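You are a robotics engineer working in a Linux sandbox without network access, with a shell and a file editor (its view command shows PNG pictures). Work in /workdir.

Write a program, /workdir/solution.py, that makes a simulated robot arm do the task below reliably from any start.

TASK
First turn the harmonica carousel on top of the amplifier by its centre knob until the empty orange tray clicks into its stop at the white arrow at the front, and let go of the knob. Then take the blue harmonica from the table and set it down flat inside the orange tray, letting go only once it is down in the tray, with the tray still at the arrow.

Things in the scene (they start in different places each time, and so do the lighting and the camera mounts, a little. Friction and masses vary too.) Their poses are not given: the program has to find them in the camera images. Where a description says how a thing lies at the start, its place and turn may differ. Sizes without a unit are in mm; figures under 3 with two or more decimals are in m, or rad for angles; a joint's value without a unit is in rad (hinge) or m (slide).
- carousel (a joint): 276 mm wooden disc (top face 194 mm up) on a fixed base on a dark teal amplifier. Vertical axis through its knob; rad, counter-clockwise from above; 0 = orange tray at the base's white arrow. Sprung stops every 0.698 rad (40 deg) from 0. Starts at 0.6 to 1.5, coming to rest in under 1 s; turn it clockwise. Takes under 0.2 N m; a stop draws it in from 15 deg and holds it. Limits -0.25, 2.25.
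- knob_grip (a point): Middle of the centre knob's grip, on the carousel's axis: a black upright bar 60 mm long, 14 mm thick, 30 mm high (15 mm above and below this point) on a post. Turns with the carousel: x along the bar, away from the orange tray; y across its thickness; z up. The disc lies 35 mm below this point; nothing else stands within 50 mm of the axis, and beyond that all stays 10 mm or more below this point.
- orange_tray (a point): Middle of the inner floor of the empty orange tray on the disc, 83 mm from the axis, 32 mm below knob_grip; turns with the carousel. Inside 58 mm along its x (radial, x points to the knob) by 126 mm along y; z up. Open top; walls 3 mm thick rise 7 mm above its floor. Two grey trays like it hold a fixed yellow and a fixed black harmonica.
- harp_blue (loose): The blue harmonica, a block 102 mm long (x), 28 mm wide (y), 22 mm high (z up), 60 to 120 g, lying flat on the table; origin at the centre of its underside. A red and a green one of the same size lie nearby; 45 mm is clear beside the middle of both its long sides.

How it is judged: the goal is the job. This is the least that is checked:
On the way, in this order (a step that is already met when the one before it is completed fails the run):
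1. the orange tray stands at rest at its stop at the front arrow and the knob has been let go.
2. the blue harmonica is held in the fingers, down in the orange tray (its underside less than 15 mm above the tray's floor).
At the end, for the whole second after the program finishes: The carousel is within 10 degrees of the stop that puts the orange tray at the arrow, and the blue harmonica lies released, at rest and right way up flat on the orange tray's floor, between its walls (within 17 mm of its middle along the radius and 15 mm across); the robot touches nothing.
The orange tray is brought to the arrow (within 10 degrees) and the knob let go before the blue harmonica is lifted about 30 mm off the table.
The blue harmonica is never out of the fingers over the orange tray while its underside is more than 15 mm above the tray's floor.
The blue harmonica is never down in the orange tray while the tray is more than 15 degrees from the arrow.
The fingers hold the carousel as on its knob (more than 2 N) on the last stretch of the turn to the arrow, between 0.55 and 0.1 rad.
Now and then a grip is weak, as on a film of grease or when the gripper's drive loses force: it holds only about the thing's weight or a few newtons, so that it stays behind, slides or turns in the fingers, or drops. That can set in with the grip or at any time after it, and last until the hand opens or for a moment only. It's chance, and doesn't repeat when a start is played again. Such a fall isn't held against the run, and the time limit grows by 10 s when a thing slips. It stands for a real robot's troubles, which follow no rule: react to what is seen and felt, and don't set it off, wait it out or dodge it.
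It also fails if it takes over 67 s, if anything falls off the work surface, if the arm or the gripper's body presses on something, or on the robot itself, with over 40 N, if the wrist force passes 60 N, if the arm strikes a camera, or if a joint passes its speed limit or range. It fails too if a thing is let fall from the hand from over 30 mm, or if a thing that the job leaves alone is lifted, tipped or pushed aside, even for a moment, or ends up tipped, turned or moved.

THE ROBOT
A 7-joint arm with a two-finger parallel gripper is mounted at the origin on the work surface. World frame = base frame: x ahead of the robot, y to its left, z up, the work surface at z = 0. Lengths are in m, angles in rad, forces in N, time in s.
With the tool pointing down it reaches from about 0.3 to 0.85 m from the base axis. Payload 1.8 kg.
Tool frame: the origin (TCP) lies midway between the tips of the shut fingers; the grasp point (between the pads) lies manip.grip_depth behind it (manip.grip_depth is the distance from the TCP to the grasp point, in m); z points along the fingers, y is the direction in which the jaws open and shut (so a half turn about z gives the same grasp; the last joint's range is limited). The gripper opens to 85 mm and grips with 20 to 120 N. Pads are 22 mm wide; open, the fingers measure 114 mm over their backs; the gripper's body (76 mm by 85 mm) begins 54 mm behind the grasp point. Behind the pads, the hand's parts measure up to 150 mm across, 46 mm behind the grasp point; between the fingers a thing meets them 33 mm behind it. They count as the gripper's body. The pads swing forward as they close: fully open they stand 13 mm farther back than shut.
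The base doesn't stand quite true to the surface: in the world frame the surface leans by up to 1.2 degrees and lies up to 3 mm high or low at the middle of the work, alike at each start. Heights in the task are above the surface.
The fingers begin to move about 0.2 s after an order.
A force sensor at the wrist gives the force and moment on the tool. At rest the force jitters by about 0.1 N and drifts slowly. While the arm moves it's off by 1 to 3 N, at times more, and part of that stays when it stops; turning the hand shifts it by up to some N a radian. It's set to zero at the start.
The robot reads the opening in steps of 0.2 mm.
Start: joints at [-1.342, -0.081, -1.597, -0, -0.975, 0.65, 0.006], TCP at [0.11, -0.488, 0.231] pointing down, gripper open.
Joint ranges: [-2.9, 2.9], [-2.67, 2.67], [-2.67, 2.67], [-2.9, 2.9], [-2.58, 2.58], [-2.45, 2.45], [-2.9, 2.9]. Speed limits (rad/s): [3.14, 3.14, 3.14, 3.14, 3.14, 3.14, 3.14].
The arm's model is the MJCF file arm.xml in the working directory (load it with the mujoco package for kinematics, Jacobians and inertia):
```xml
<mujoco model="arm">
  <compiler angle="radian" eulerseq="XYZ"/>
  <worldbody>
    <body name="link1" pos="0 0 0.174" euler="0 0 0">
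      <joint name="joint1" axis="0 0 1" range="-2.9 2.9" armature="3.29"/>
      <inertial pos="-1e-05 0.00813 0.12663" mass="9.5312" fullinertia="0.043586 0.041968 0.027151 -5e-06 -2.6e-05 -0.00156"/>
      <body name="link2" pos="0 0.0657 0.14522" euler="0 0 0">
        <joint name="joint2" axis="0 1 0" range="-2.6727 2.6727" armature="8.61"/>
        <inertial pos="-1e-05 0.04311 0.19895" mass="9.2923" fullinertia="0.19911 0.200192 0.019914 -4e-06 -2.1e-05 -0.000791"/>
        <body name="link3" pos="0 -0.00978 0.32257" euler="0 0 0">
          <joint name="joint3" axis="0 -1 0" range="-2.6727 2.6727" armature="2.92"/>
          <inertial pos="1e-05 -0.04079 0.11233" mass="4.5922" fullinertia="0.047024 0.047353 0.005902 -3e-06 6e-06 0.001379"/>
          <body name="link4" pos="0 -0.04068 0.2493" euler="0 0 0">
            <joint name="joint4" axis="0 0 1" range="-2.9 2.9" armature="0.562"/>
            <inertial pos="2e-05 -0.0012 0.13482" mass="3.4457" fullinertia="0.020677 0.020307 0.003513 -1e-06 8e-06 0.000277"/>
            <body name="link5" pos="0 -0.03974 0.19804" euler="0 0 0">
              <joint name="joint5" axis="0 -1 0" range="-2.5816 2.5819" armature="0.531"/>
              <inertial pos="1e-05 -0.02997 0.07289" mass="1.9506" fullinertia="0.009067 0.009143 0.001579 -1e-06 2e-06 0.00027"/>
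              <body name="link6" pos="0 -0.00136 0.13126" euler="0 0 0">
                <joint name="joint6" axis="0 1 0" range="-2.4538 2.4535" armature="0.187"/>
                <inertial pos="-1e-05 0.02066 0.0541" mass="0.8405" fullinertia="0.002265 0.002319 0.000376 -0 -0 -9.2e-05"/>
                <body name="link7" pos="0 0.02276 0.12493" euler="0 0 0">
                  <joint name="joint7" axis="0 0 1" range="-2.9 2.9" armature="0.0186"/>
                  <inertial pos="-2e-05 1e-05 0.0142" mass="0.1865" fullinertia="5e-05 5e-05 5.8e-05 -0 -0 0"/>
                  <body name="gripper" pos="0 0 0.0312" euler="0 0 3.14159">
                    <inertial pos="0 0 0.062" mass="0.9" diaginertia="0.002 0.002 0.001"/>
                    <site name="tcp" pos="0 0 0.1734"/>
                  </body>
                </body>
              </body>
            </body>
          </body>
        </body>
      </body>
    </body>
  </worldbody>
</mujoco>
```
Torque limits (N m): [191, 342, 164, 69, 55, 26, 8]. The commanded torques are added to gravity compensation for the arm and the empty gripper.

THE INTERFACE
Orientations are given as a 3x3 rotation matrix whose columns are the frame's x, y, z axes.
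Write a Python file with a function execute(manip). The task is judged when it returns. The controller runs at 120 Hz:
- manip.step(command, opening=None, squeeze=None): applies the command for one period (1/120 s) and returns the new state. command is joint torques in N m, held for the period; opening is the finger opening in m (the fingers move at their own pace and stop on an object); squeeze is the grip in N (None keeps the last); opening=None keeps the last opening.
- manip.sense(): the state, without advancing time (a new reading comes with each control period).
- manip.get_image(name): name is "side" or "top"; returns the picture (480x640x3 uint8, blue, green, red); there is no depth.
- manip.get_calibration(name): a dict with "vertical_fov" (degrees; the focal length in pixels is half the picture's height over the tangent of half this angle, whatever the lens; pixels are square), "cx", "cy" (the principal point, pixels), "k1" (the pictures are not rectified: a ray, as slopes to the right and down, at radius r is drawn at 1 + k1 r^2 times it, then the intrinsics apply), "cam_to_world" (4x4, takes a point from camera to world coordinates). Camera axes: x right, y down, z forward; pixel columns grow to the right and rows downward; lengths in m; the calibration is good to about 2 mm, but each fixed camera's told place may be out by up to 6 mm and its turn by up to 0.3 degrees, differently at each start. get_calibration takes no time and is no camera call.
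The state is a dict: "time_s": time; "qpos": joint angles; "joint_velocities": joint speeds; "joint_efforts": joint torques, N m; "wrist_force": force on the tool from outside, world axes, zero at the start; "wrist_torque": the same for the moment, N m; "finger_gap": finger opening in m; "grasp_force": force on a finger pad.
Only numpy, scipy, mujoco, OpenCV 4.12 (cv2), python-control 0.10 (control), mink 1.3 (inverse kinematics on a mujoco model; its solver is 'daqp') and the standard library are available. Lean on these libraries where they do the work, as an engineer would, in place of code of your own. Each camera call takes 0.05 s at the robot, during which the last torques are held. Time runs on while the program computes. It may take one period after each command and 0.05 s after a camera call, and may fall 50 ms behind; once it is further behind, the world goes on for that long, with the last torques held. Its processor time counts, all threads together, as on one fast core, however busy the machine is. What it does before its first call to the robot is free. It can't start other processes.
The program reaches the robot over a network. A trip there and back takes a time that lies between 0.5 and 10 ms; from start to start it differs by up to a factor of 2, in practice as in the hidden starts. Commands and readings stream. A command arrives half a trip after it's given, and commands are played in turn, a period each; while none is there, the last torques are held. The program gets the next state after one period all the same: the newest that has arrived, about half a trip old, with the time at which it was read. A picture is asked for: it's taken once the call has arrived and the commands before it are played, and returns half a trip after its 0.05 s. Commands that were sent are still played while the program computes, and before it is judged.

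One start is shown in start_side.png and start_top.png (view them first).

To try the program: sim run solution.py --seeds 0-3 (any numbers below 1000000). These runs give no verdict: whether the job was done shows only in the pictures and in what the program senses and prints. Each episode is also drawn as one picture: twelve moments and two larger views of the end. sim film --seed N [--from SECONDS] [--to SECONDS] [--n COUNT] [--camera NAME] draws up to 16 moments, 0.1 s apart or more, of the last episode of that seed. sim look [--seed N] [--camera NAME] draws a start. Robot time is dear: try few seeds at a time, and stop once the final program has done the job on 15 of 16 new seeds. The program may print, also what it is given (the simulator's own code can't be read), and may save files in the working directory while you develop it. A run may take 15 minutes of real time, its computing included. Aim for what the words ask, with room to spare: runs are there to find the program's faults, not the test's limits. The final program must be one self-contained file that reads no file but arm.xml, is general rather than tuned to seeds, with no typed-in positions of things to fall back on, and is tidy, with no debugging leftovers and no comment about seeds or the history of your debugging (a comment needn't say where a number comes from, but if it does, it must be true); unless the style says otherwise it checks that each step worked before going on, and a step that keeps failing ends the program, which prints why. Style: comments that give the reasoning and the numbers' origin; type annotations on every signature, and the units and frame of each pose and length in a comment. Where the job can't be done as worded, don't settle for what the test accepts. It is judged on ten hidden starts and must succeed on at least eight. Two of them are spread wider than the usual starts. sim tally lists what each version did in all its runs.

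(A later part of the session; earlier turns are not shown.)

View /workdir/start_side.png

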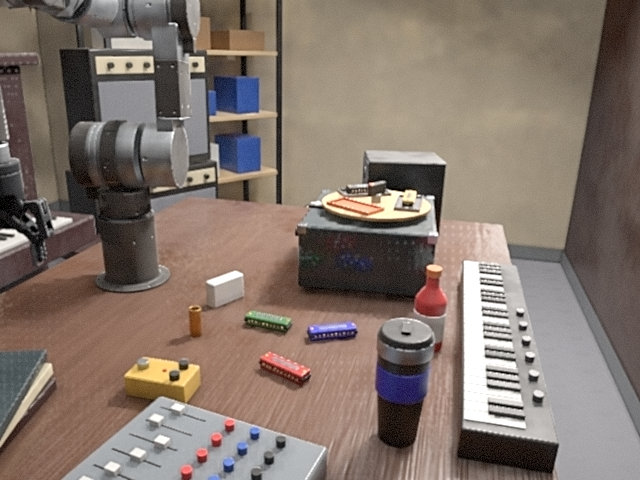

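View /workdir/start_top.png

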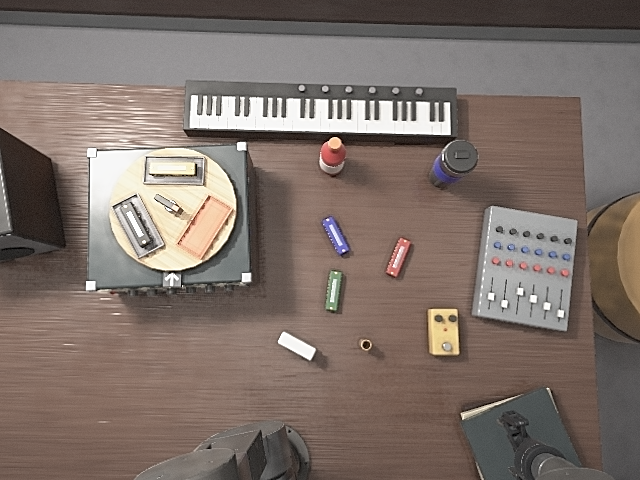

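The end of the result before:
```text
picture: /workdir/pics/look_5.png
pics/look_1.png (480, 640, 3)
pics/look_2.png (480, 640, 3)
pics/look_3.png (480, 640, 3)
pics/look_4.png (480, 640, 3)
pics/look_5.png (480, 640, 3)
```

```bash
cd /workdir; mkdir -p data dev; cat > dev/cap.py <<'E'
import numpy as np, pickle, glob, time
def execute(manip):
    d={}
    s=manip.sense(); print(s, manip.grip_depth, [a for a in dir(manip) if not a.startswith('_')])
    for n in ('top','side'):
        d[n]=[manip.get_image(n) for _ in range(3)]
        d[n+'_cal']=manip.get_calibration(n)
        print(d[n+'_cal'])
    k=len(glob.glob('/workdir/data/cap_*.pkl'))
    pickle.dump(d,open(f'/workdir/data/cap_{k}.pkl','wb'))
    print(k,manip.sense())
E
sim run dev/cap.py --seeds 0-1; ls data
```

```text
seed 0: ran (1.6 s)
  peaks (forces smoothed over 0.04 s; joint_speed as a share of its limit): {'wrist_N': 1.57, 'joint_speed': 0.03}
  printed:
    {'time_s': 0.0, 'qpos': array([-1.34192673e+00, -7.55852724e-02, -1.61021064e+00,  1.36404176e-03,
           -9.77350337e-01,  6.50469485e-01,  6.20207951e-03]), 'joint_velocities': array([-7.65889389e-04, -3.17444845e-04, -6.30685026e-04, -2.49896372e-05,
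            3.59492167e-04,  1.17283278e-03,  1.16176198e-04]), 'joint_efforts': array([ 3.39250735e-01, -3.22670587e+01,  3.79672349e+01, -1.65982485e+00,
            2.07098211e+00,  6.57537114e-02,  1.94820381e-02]), 'wrist_force': array([0., 0., 0.]), 'wrist_torque': array([-0.00186037, -0.00120336, -0.00279829]), 'grasp_force': 0.0, 'finger_gap': 0.08543999999999999} 0.0187 ['IKError', 'get_calibration', 'get_image', 'grip_depth', 'sense', 'step']
    {'vertical_fov': 50.80855123388234, 'cx': 314.7499087228849, 'cy': 240.62760660578215, 'k1': 0.024869798637802278, 'cam_to_world': array([[-7.30916893e-03, -9.92869678e-01,  1.18980579e-01,
             3.82801351e-01],
           [-9.99972513e-01,  7.10911137e-03, -2.10577982e-03,
            -8.23163070e-02],
           [ 1.24491875e-03, -1.18992700e-01, -9.92894349e-01,
             1.28087944e+00],
           [ 0.00000000e+00,  0.00000000e+00,  0.00000000e+00,
             1.00000000e+00]])}
    {'vertical_fov': 47.63581769978527, 'cx': 314.5060319551701, 'cy': 244.74938016231295, 'k1': -0.053876395687807985, 'cam_to_world': array([[ 0.96990326,  0.08217649, -0.22920449,  0.78188083],
           [ 0.24348412, -0.33419562,  0.91051017, -1.12020437],
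           [-0.00177661, -0.93891443, -0.34414609,  0.54119864],
           [ 0.        ,  0.        ,  0.        ,  1.        ]])}
    0 {'time_s': 0.3, 'qpos': array([-1.34189139e+00, -7.60061485e-02, -1.60954739e+00,  1.28061962e-03,
           -9.77134221e-01,  6.50339705e-01,  6.20014765e-03]), 'joint_velocities': array([-2.59820037e-04,  1.63029079e-04,  3.36120887e-04,  6.36084885e-05,
            2.99317787e-04,  6.45464459e-05, -3.14361872e-04]), 'joint_efforts': array([ 3.54636940e-01, -3.28730944e+01,  3.72873863e+01, -1.68337215e+00,
            2.24337191e+00,  2.75190743e-02,  1.75978565e-02]), 'wrist_force': array([-0.17467193, -0.36114554,  0.6192339 ]), 'wrist_torque': array([-0.03365308,  0.01054059, -0.00701866]), 'grasp_force': 0.0, 'finger_gap': 0.08543999999999999}
seed 1: ran (1.61 s)
  peaks (forces smoothed over 0.04 s; joint_speed as a share of its limit): {'wrist_N': 1.54, 'joint_speed': 0.03}
  printed:
    {'time_s': 0.0, 'qpos': array([-1.34192546e+00, -7.55841072e-02, -1.61021241e+00,  1.36277615e-03,
           -9.77349978e-01,  6.50472848e-01,  6.19956636e-03]), 'joint_velocities': array([-6.54682055e-04, -3.50180330e-05,  8.20230637e-04,  6.32907499e-04,
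            4.54953292e-04,  5.95579892e-04,  3.34051636e-04]), 'joint_efforts': array([ 3.42096052e-01, -3.22458868e+01,  3.79774130e+01, -1.63462212e+00,
            2.08984173e+00,  7.38851899e-02,  1.91505437e-02]), 'wrist_force': array([0., 0., 0.]), 'wrist_torque': array([ 0.00276138, -0.00631792,  0.00186922]), 'grasp_force': 0.0, 'finger_gap': 0.08543999999999999} 0.0187 ['IKError', 'get_calibration', 'get_image', 'grip_depth', 'sense', 'step']
    {'vertical_fov': 50.80855123388234, 'cx': 314.7499087228849, 'cy': 240.62760660578215, 'k1': 0.024869798637802278, 'cam_to_world': array([[-0.02004821, -0.99157406,  0.12798031,  0.36556043],
           [-0.9997907 ,  0.02040522,  0.00147892, -0.07175955],
           [-0.00407792, -0.12792387, -0.99177561,  1.30216426],
           [ 0.        ,  0.        ,  0.        ,  1.        ]])}
    {'vertical_fov': 47.63581769978527, 'cx': 314.5060319551701, 'cy': 244.74938016231295, 'k1': -0.053876395687807985, 'cam_to_world': array([[ 0.97211134,  0.04848151, -0.2294539 ,  0.78162816],
           [ 0.23140579, -0.35720484,  0.90490666, -1.10588622],
           [-0.0380908 , -0.93276698, -0.35846178,  0.55563196],
           [ 0.        ,  0.        ,  0.        ,  1.        ]])}
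    1 {'time_s': 0.3083, 'qpos': array([-1.34189473e+00, -7.59938687e-02, -1.60957659e+00,  1.28521702e-03,
           -9.77144124e-01,  6.50345352e-01,  6.19925783e-03]), 'joint_velocities': array([ 2.30639118e-04,  2.44496737e-04, -1.85614466e-04, -1.58786345e-05,
           -7.24342084e-04,  2.06680759e-04, -2.82680750e-04]), 'joint_efforts': array([ 3.74145787e-01, -3.28116969e+01,  3.73065077e+01, -1.66825618e+00,
            2.27354159e+00,  2.71787383e-02,  4.96826617e-03]), 'wrist_force': array([-0.01902175,  0.05612965,  0.61863219]), 'wrist_torque': array([-0.01163526,  0.00251453, -0.00350335]), 'grasp_force': 0.0, 'finger_gap': 0.08543999999999999}
2 run
cap_0.pkl
cap_1.pkl
```

```bash
cd /workdir; sed -i '/print(/d' dev/cap.py; sim run dev/cap.py --seeds 2-11 | grep -c ran; python -c "
import pickle,cv2,numpy as np
D=[pickle.load(open(f'data/cap_{k}.pkl','rb')) for k in range(12)]
for j in range(2):
  cv2.imwrite(f'pics/m{j}.png',np.vstack([np.hstack([D[j*6+r*3+c]['top'][0] for c in range(3)]) for r in range(2)]))
  cv2.imwrite(f'pics/s{j}.png',np.vstack([np.hstack([D[j*6+r*3+c]['side'][0] for c in range(3)]) for r in range(2)]))
for d in D: print(d['top_cal']['cam_to_world'][:3,3].round(3),d['side_cal']['cam_to_world'][:3,3].round(3), np.std(d['top'][0].astype(float)-d['top'][1]))
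"
```

View /workdir/pics/m0.png

View /workdir/pics/m1.png

View /workdir/pics/s0.png

```text
10
[ 0.383 -0.082  1.281] [ 0.782 -1.12   0.541] 3.381429701521671
[ 0.366 -0.072  1.302] [ 0.782 -1.106  0.556] 8.24512451919447
[ 0.39  -0.072  1.308] [ 0.761 -1.096  0.542] 4.677537980941259
[ 0.375 -0.06   1.293] [ 0.765 -1.109  0.561] 3.422969497071054
[ 0.377 -0.055  1.307] [ 0.778 -1.102  0.577] 7.308399820643629
[ 0.367 -0.085  1.306] [ 0.797 -1.133  0.57 ] 3.230253572637825
[ 0.403 -0.086  1.295] [ 0.782 -1.12   0.554] 4.838787200818773
[ 0.362 -0.081  1.286] [ 0.764 -1.124  0.562] 3.763330859647196
[ 0.397 -0.063  1.298] [ 0.797 -1.119  0.58 ] 3.7906746067802777
[ 0.376 -0.072  1.307] [ 0.795 -1.104  0.564] 3.318784032817577
[ 0.402 -0.081  1.312] [ 0.799 -1.101  0.58 ] 5.094823276929976
[ 0.373 -0.08   1.313] [ 0.789 -1.122  0.584] 3.4379255832009274
```

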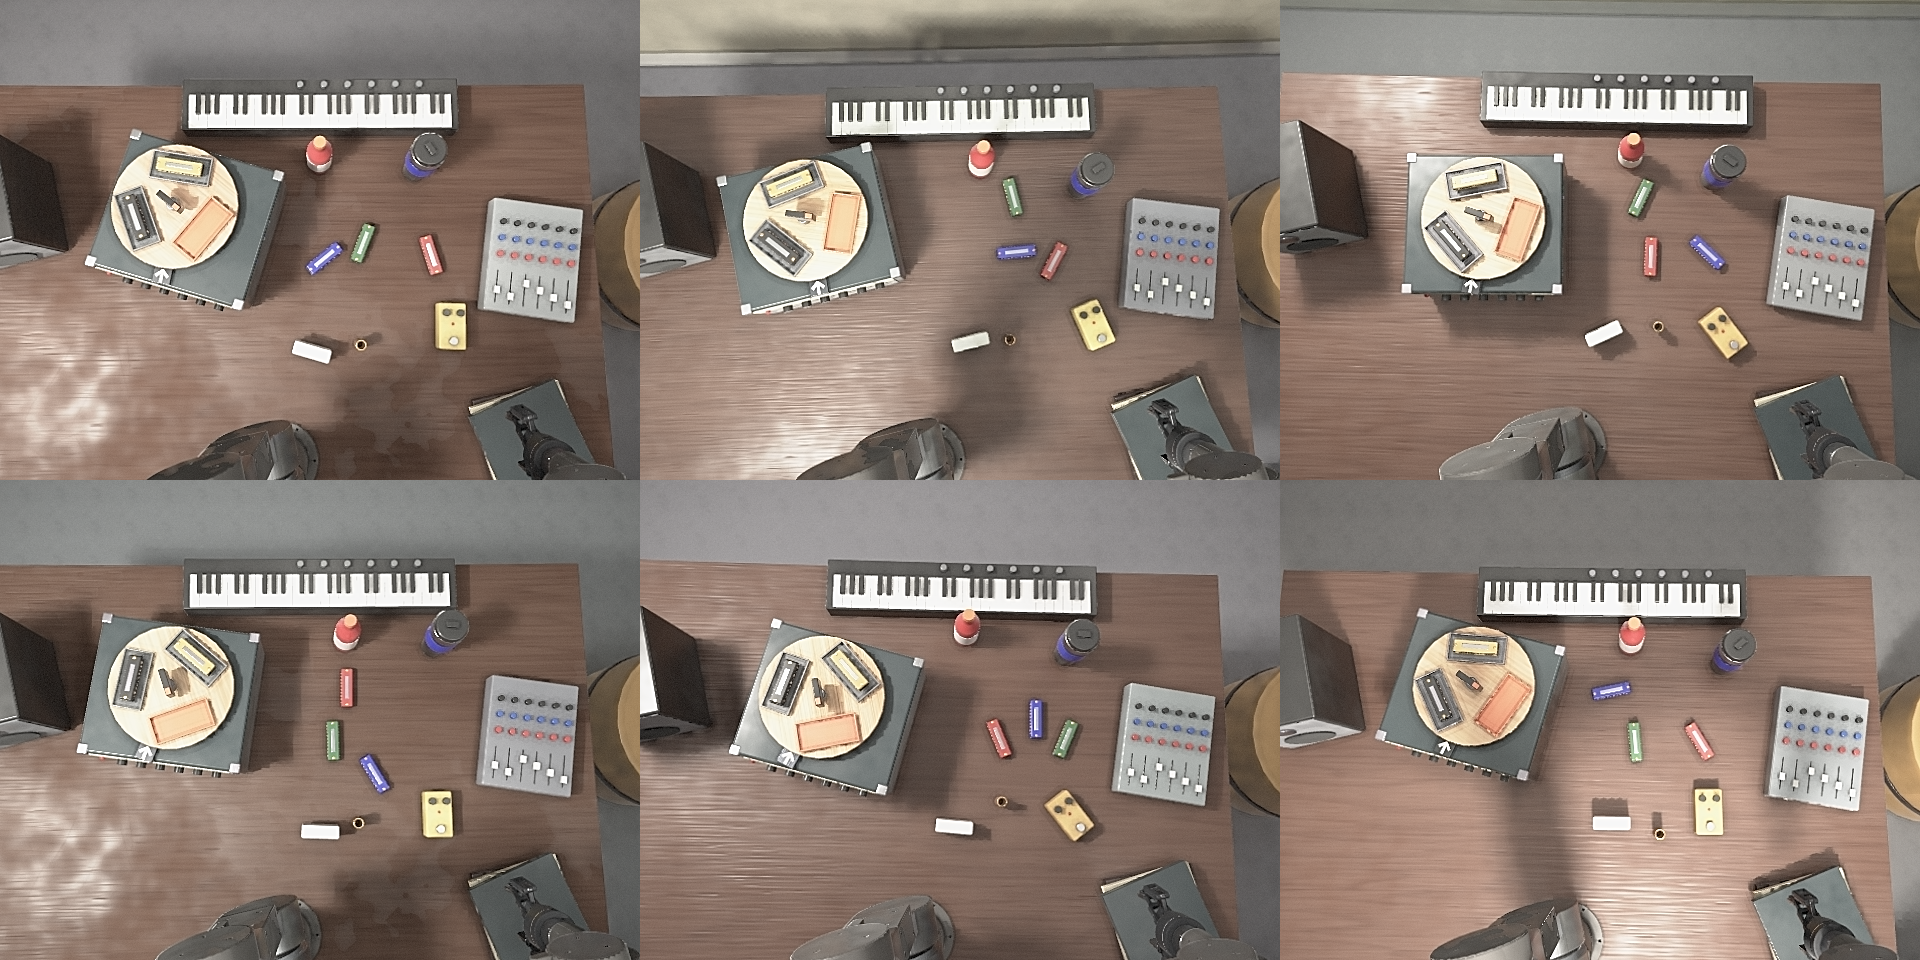

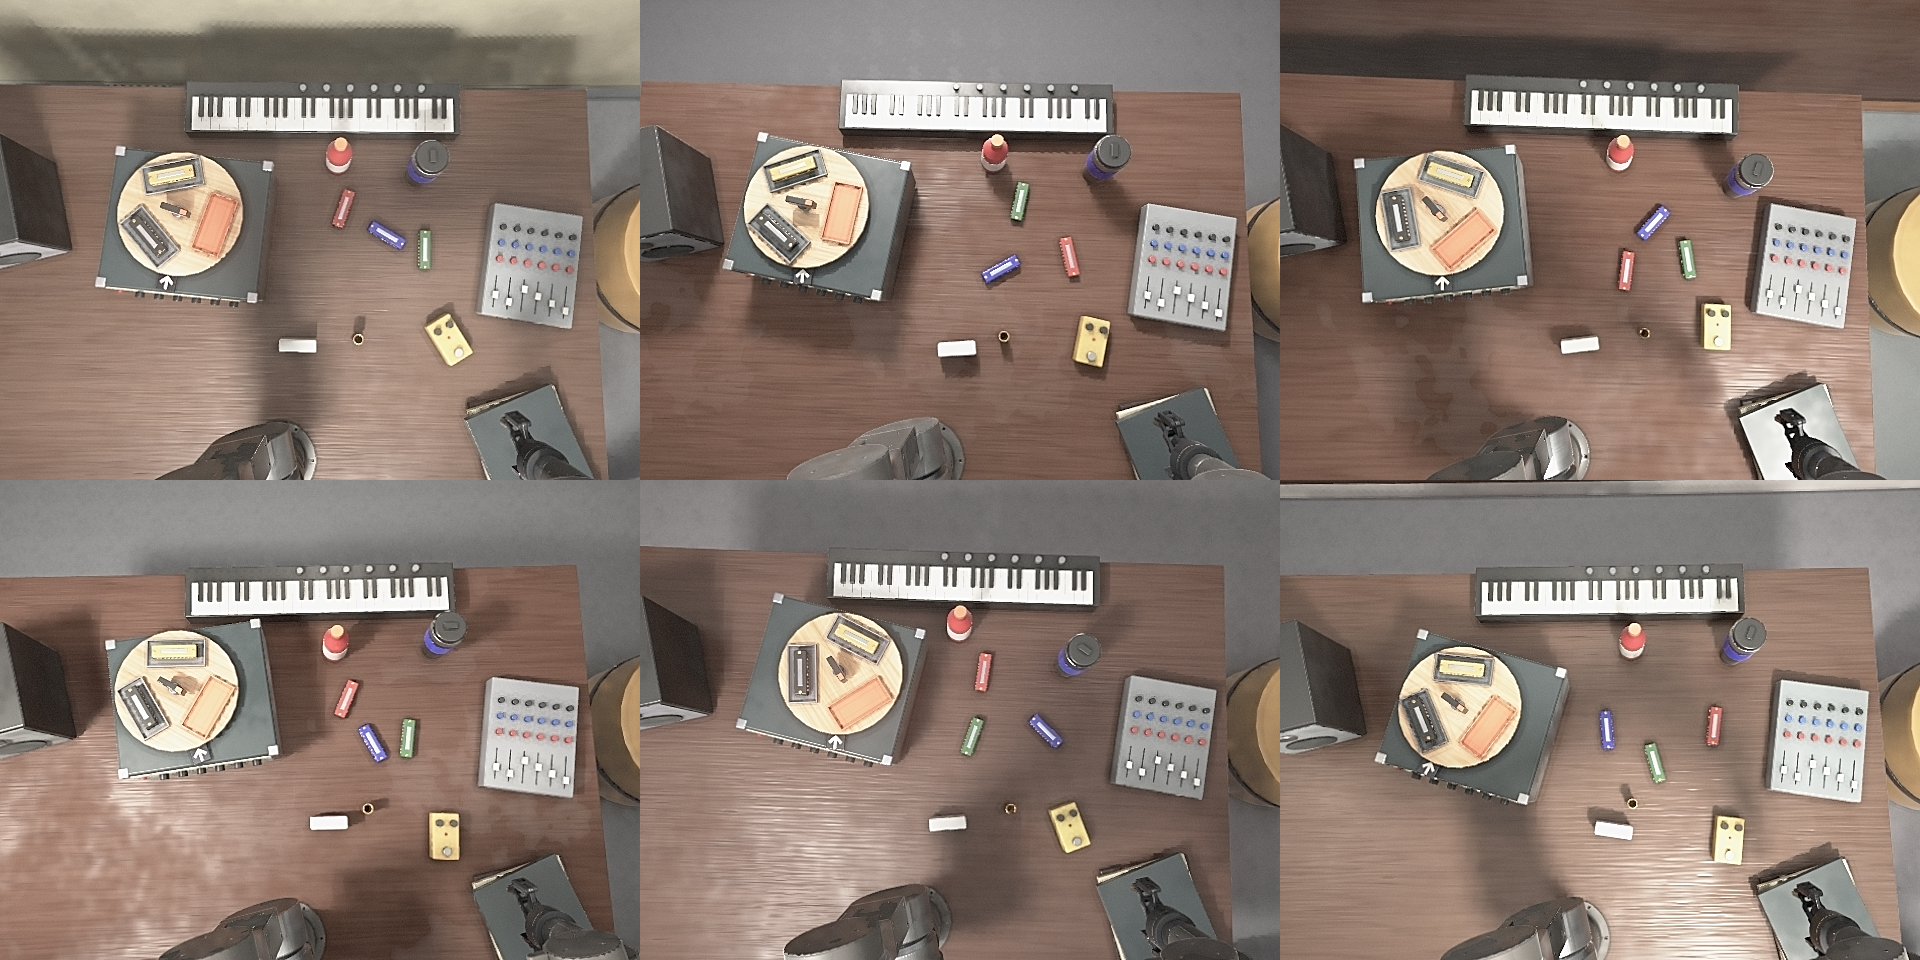

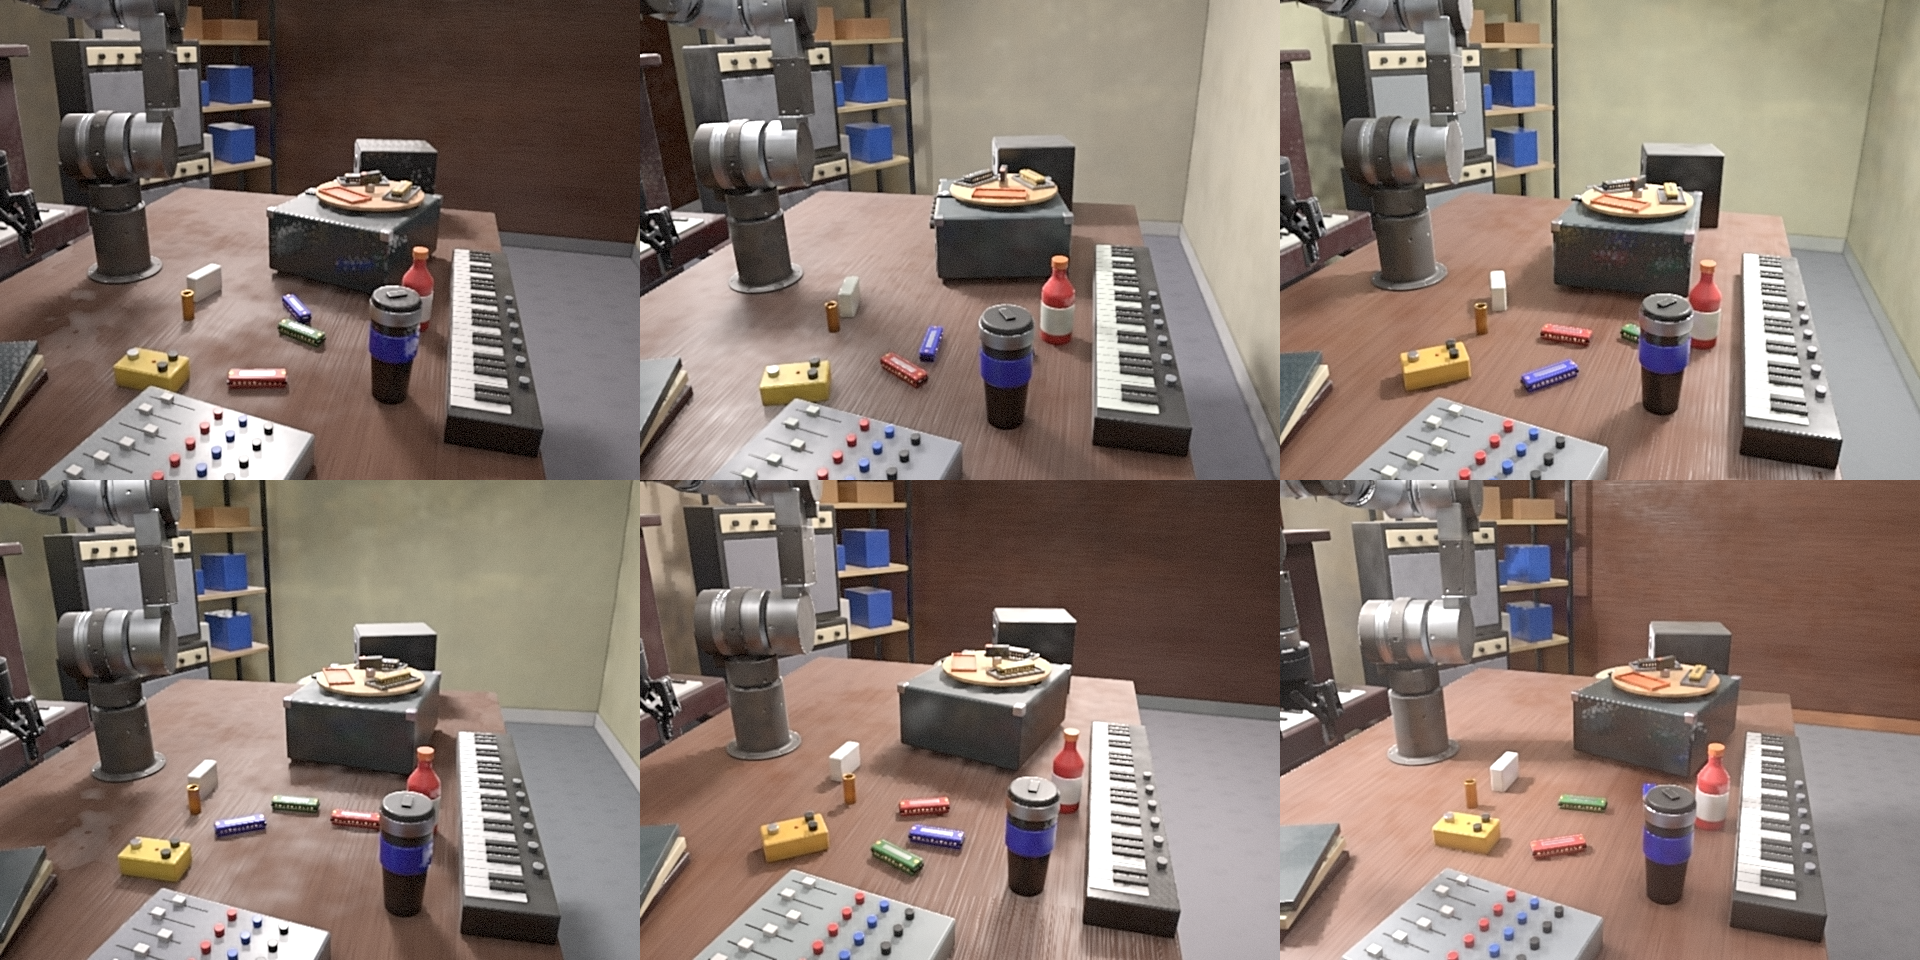

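```bash
cd /workdir; cat > dev/common.py <<'E'
import pickle,cv2,numpy as np,glob
def load(): return [pickle.load(open(f'/workdir/data/cap_{k}.pkl','rb')) for k in range(len(glob.glob('/workdir/data/cap_*.pkl')))]
def proj(cal,P):
    T=cal['cam_to_world']; f=240/np.tan(np.radians(cal['vertical_fov'])/2)
    c=(P-T[:3,3])@T[:3,:3]; s=c[...,:2]/c[...,2:]
    s=s*(1+cal['k1']*(s**2).sum(-1,keepdims=True))
    return s*f+[cal['cx'],cal['cy']]
def rect(img,cal,c,z,half,res):
    n=int(2*half/res); a=(np.arange(n)-n/2+.5)*res
    X,Y=np.meshgrid(c[0]-a,c[1]-a,indexing='ij')
    uv=proj(cal,np.stack([X,Y,np.full_like(X,z)],-1)).astype(np.float32)
    return cv2.remap(img,uv[...,0],uv[...,1],cv2.INTER_CUBIC)
E
cd dev; python -c "
from common import *
D=load()
T=[rect(np.mean(d['top'],0).astype(np.uint8),d['top_cal'],(0.56,0.22),0.194,0.24,0.00075) for d in D]
for j in range(2): cv2.imwrite(f'../pics/m{j}.png',np.vstack([np.hstack(T[j*6+r*3:j*6+r*3+3]) for r in range(2)]))
"
```

View /workdir/pics/m0.png

View /workdir/pics/m1.png

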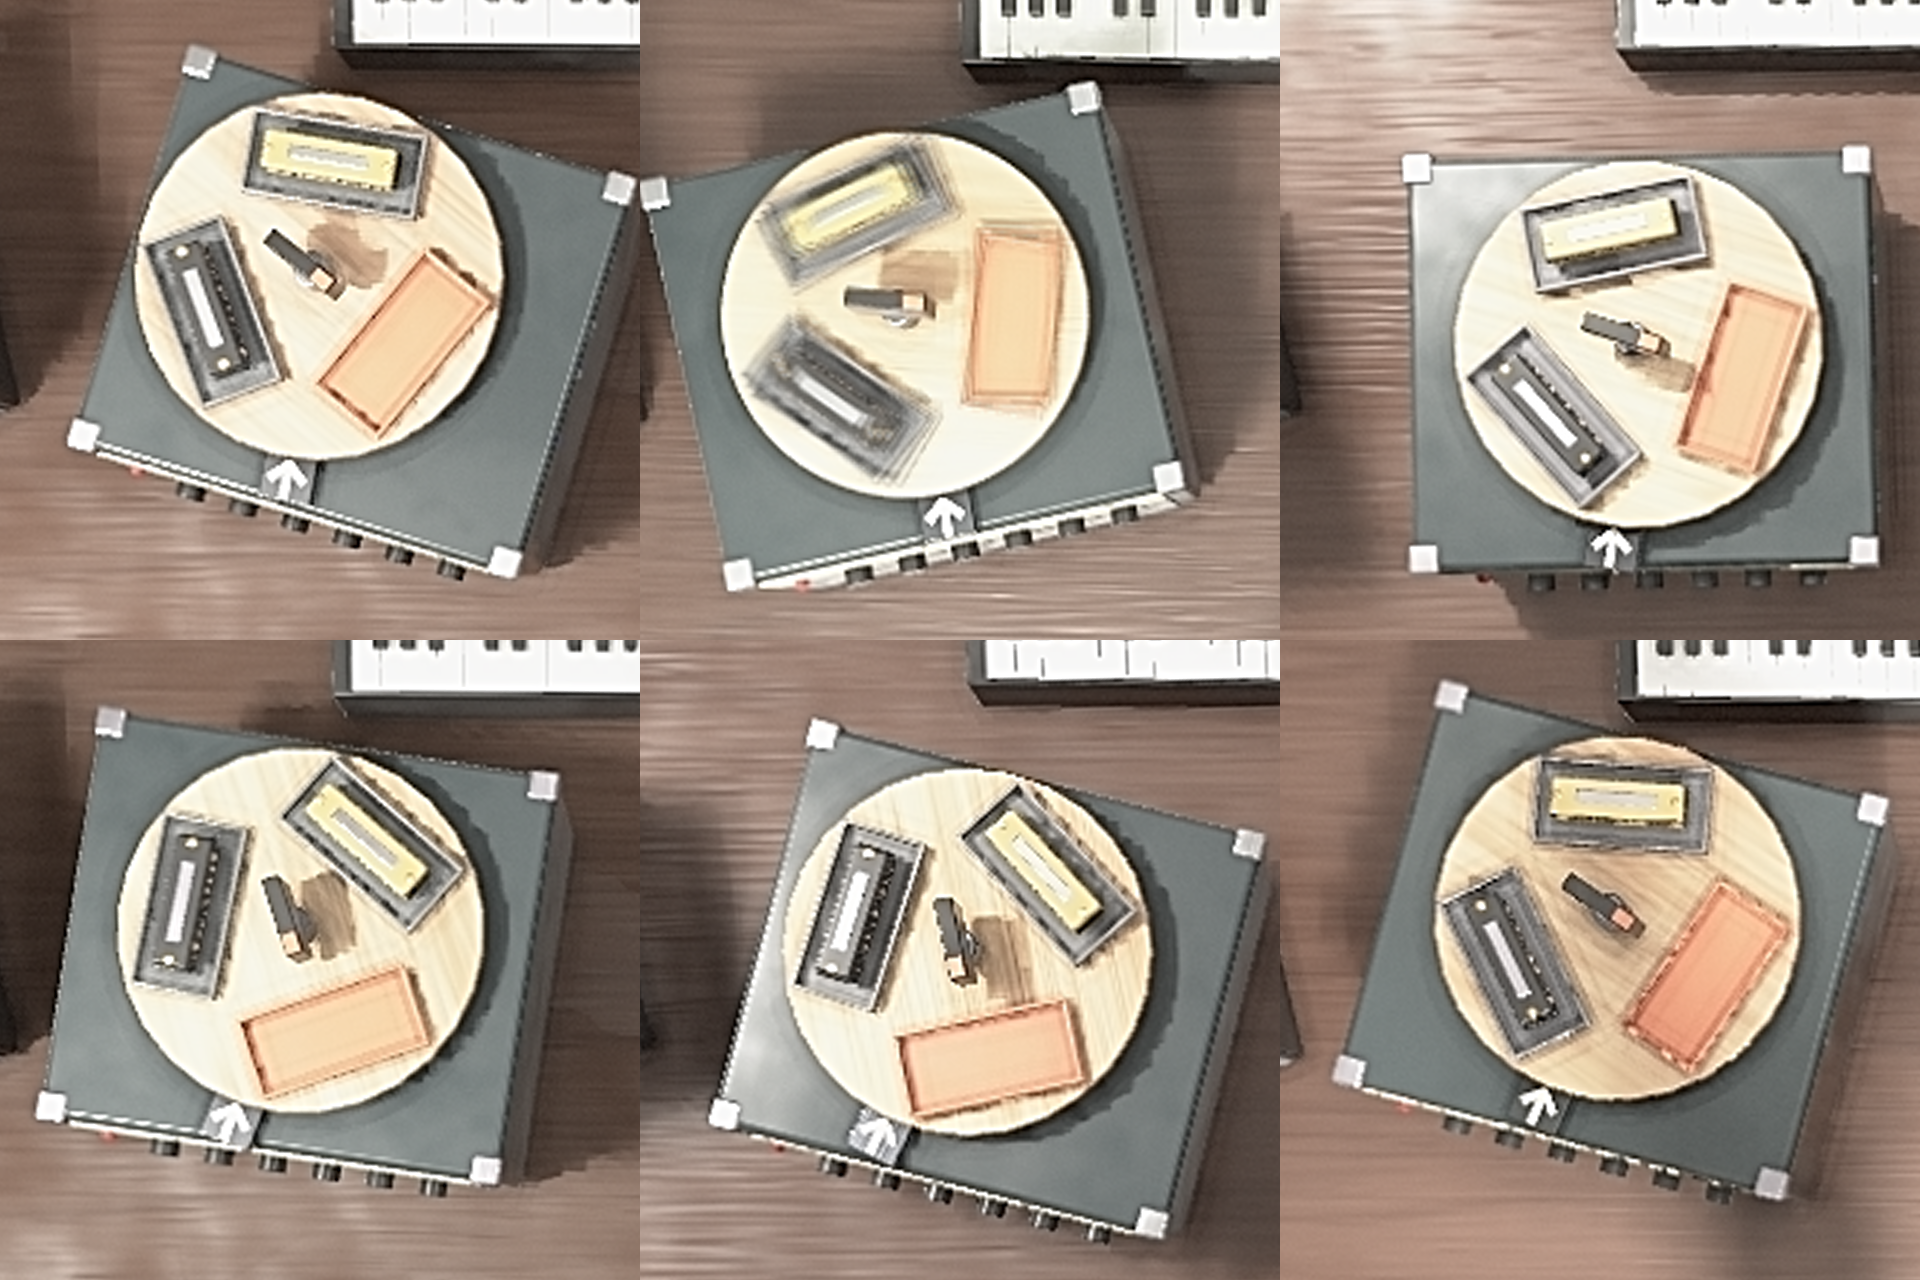

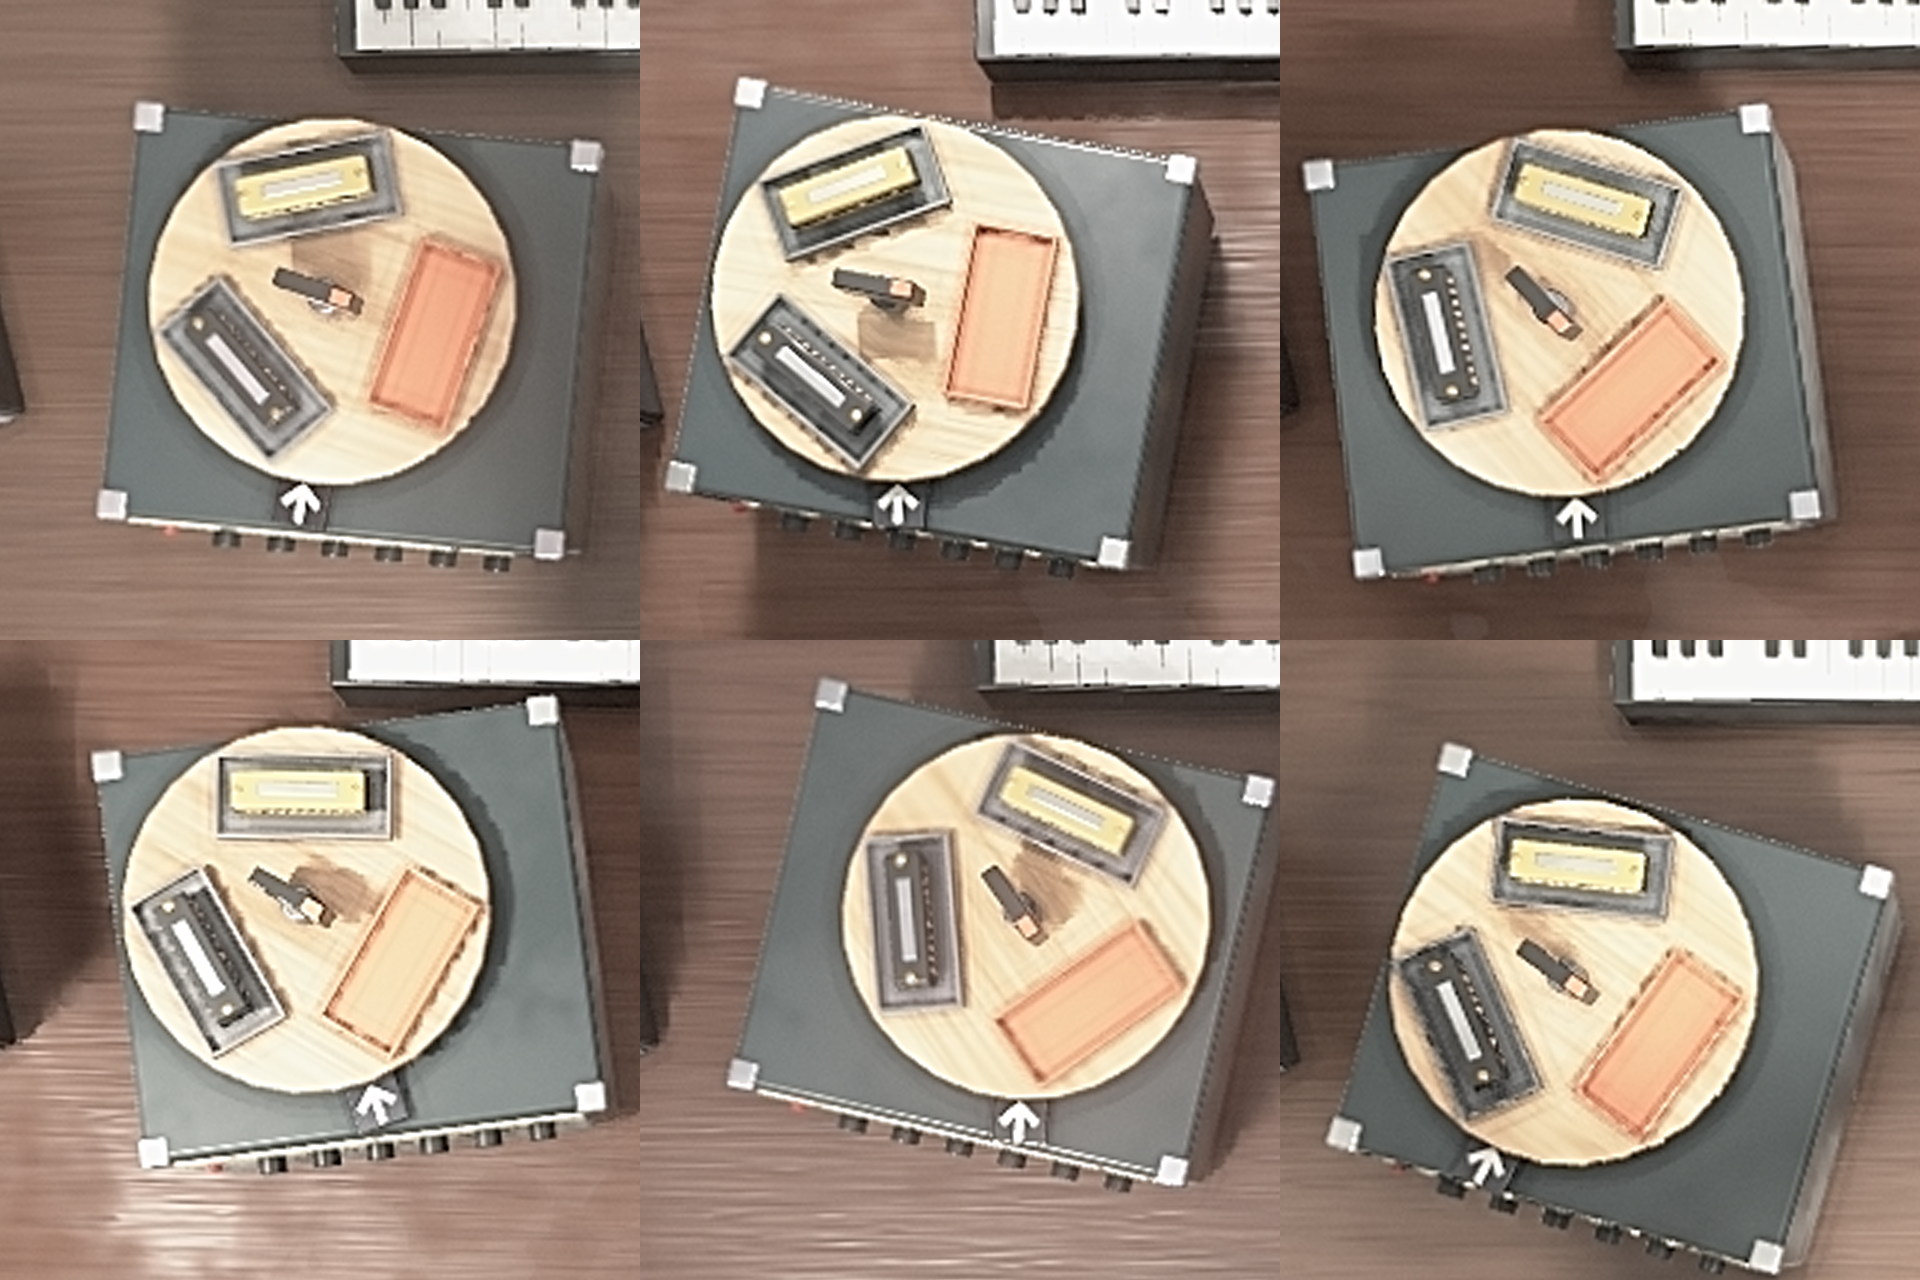

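```bash
cd /workdir; cat > dev/ident.py <<'E'
import numpy as np, pickle, mujoco
m=mujoco.MjModel.from_xml_path('/workdir/arm.xml'); d=mujoco.MjData(m)
def MM(q):
    d.qpos[:]=q; mujoco.mj_forward(m,d); M=np.zeros((7,7))
    for i in range(7):
        e=np.zeros(7); e[i]=1; r=np.zeros(7); mujoco.mj_mulM(m,d,r,e); M[:,i]=r
    return M
def execute(manip):
    s=manip.sense(); q0=s['qpos'].copy(); L=[]
    q1=np.array([-0.5,-0.1,-1.25,0,-1.1,0.89,0.5])
    rng=np.random.default_rng(0)
    def run(T,ref,extra=None,op=None):
        nonlocal s
        for k in range(int(T*120)):
            t=k/120; qr,vr,ar=ref(t); M=MM(s['qpos'])
            w=9
            tau=M@(ar+w*w*(qr-s['qpos'])+1.4*w*(vr-s['joint_velocities']))
            if extra: tau=tau+extra(t)
            s=manip.step(tau,opening=op(t) if op else None)
            L.append(np.r_[s['time_s'],s['qpos'],s['joint_velocities'],s['joint_efforts'],tau,qr,s['wrist_force'],s['wrist_torque'],s['finger_gap'],s['grasp_force']])
    def mj(a,b,T):
        def f(t):
            u=min(t/T,1); return a+(b-a)*(10*u**3-15*u**4+6*u**5),(b-a)*(30*u**2-60*u**3+30*u**4)/T,(b-a)*(60*u-180*u**2+120*u**3)/T**2
        return f
    qm=q1.copy(); qm[0]=q0[0]
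    run(1.5,mj(q0,qm,1.5)); run(2.5,mj(qm,q1,2))
    A=np.array([.12,.06,.08,.15,.15,.15,.4]); W=np.array([1,1.5,2,2.5,1.5,2,1])*2*np.pi/4
    amp=np.array([6,8,5,1.2,1.2,.5,.08]); N=rng.choice([-1,1],(1000,7))
    run(8,lambda t:(q1+A*(1-np.cos(W*t))/2,A*W*np.sin(W*t)/2,A*W*W*np.cos(W*t)/2),lambda t:amp*N[int(t*40)]*(t>4),op=lambda t:0.085 if t<0.5 else 0.0 if t<2 else 0.06)
    run(0.5,mj(q1,q1,1))
    pickle.dump((np.array(L),manip.get_image('top'),manip.get_image('side'),manip.get_calibration('top'),manip.get_calibration('side')),open('/workdir/data/ident.pkl','wb'))
E
python -c "
import mujoco,numpy as np
m=mujoco.MjModel.from_xml_path('arm.xml'); d=mujoco.MjData(m)
for q in ([-0.5,-0.1,-1.25,0,-1.1,0.89,0.5],[-0.5,-0.04,-1.25,0,-1.1,1.04,0.5]):
  d.qpos[:]=q; mujoco.mj_forward(m,d); print(d.site_xpos,d.site_xmat.round(2))
import matplotlib
"; sim run dev/ident.py --seeds 0
```

```text
[[ 0.41867159 -0.23225376  0.41092761]] [[ 0.54 -0.84  0.   -0.84 -0.54 -0.    0.   -0.   -1.  ]]
[[ 0.37978876 -0.21101198  0.38862234]] [[ 0.52 -0.83 -0.18 -0.83 -0.55  0.1  -0.18  0.1  -0.98]]
seed 0: ran (13.9 s)
  peaks (forces smoothed over 0.04 s; joint_speed as a share of its limit): {'wrist_N': 2.1, 'joint_speed': 0.25}
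seed 0 drawn, picture: /workdir/pics/film_13_0.png
1 run
```

```bash
cd /workdir; cat > dev/plot.py <<'E'
import pickle,numpy as np,matplotlib; matplotlib.use('Agg'); import matplotlib.pyplot as P,cv2
L,top,side,ct,cs=pickle.load(open('data/ident.pkl','rb'))
t=L[:,0];q=L[:,1:8];v=L[:,8:15];e=L[:,15:22];u=L[:,22:29];r=L[:,29:36]
f,a=P.subplots(8,3,figsize=(20,18))
for j in range(7):
    a[j,0].plot(t,q[:,j]-r[:,j]); a[j,1].plot(t,v[:,j]); a[j,1].plot(t,np.gradient(q[:,j],1/120),lw=.5); a[j,2].plot(t,u[:,j]); a[j,2].plot(t,e[:,j]-e[:,j].mean())
a[7,0].plot(t,L[:,36:39]);a[7,1].plot(t,L[:,39:42]);a[7,2].plot(t,L[:,42]*1000);a[7,2].plot(t,L[:,43])
P.tight_layout();P.savefig('pics/p.png',dpi=90); print(np.unique(np.diff(t).round(4),return_counts=True))
cv2.imwrite('pics/m0.png',np.hstack([top,side]))
E
python dev/plot.py
```

View /workdir/pics/p.png

View /workdir/pics/film_13_0.png

```text
(array([0.0083, 0.0084]), array([999, 500]))
```

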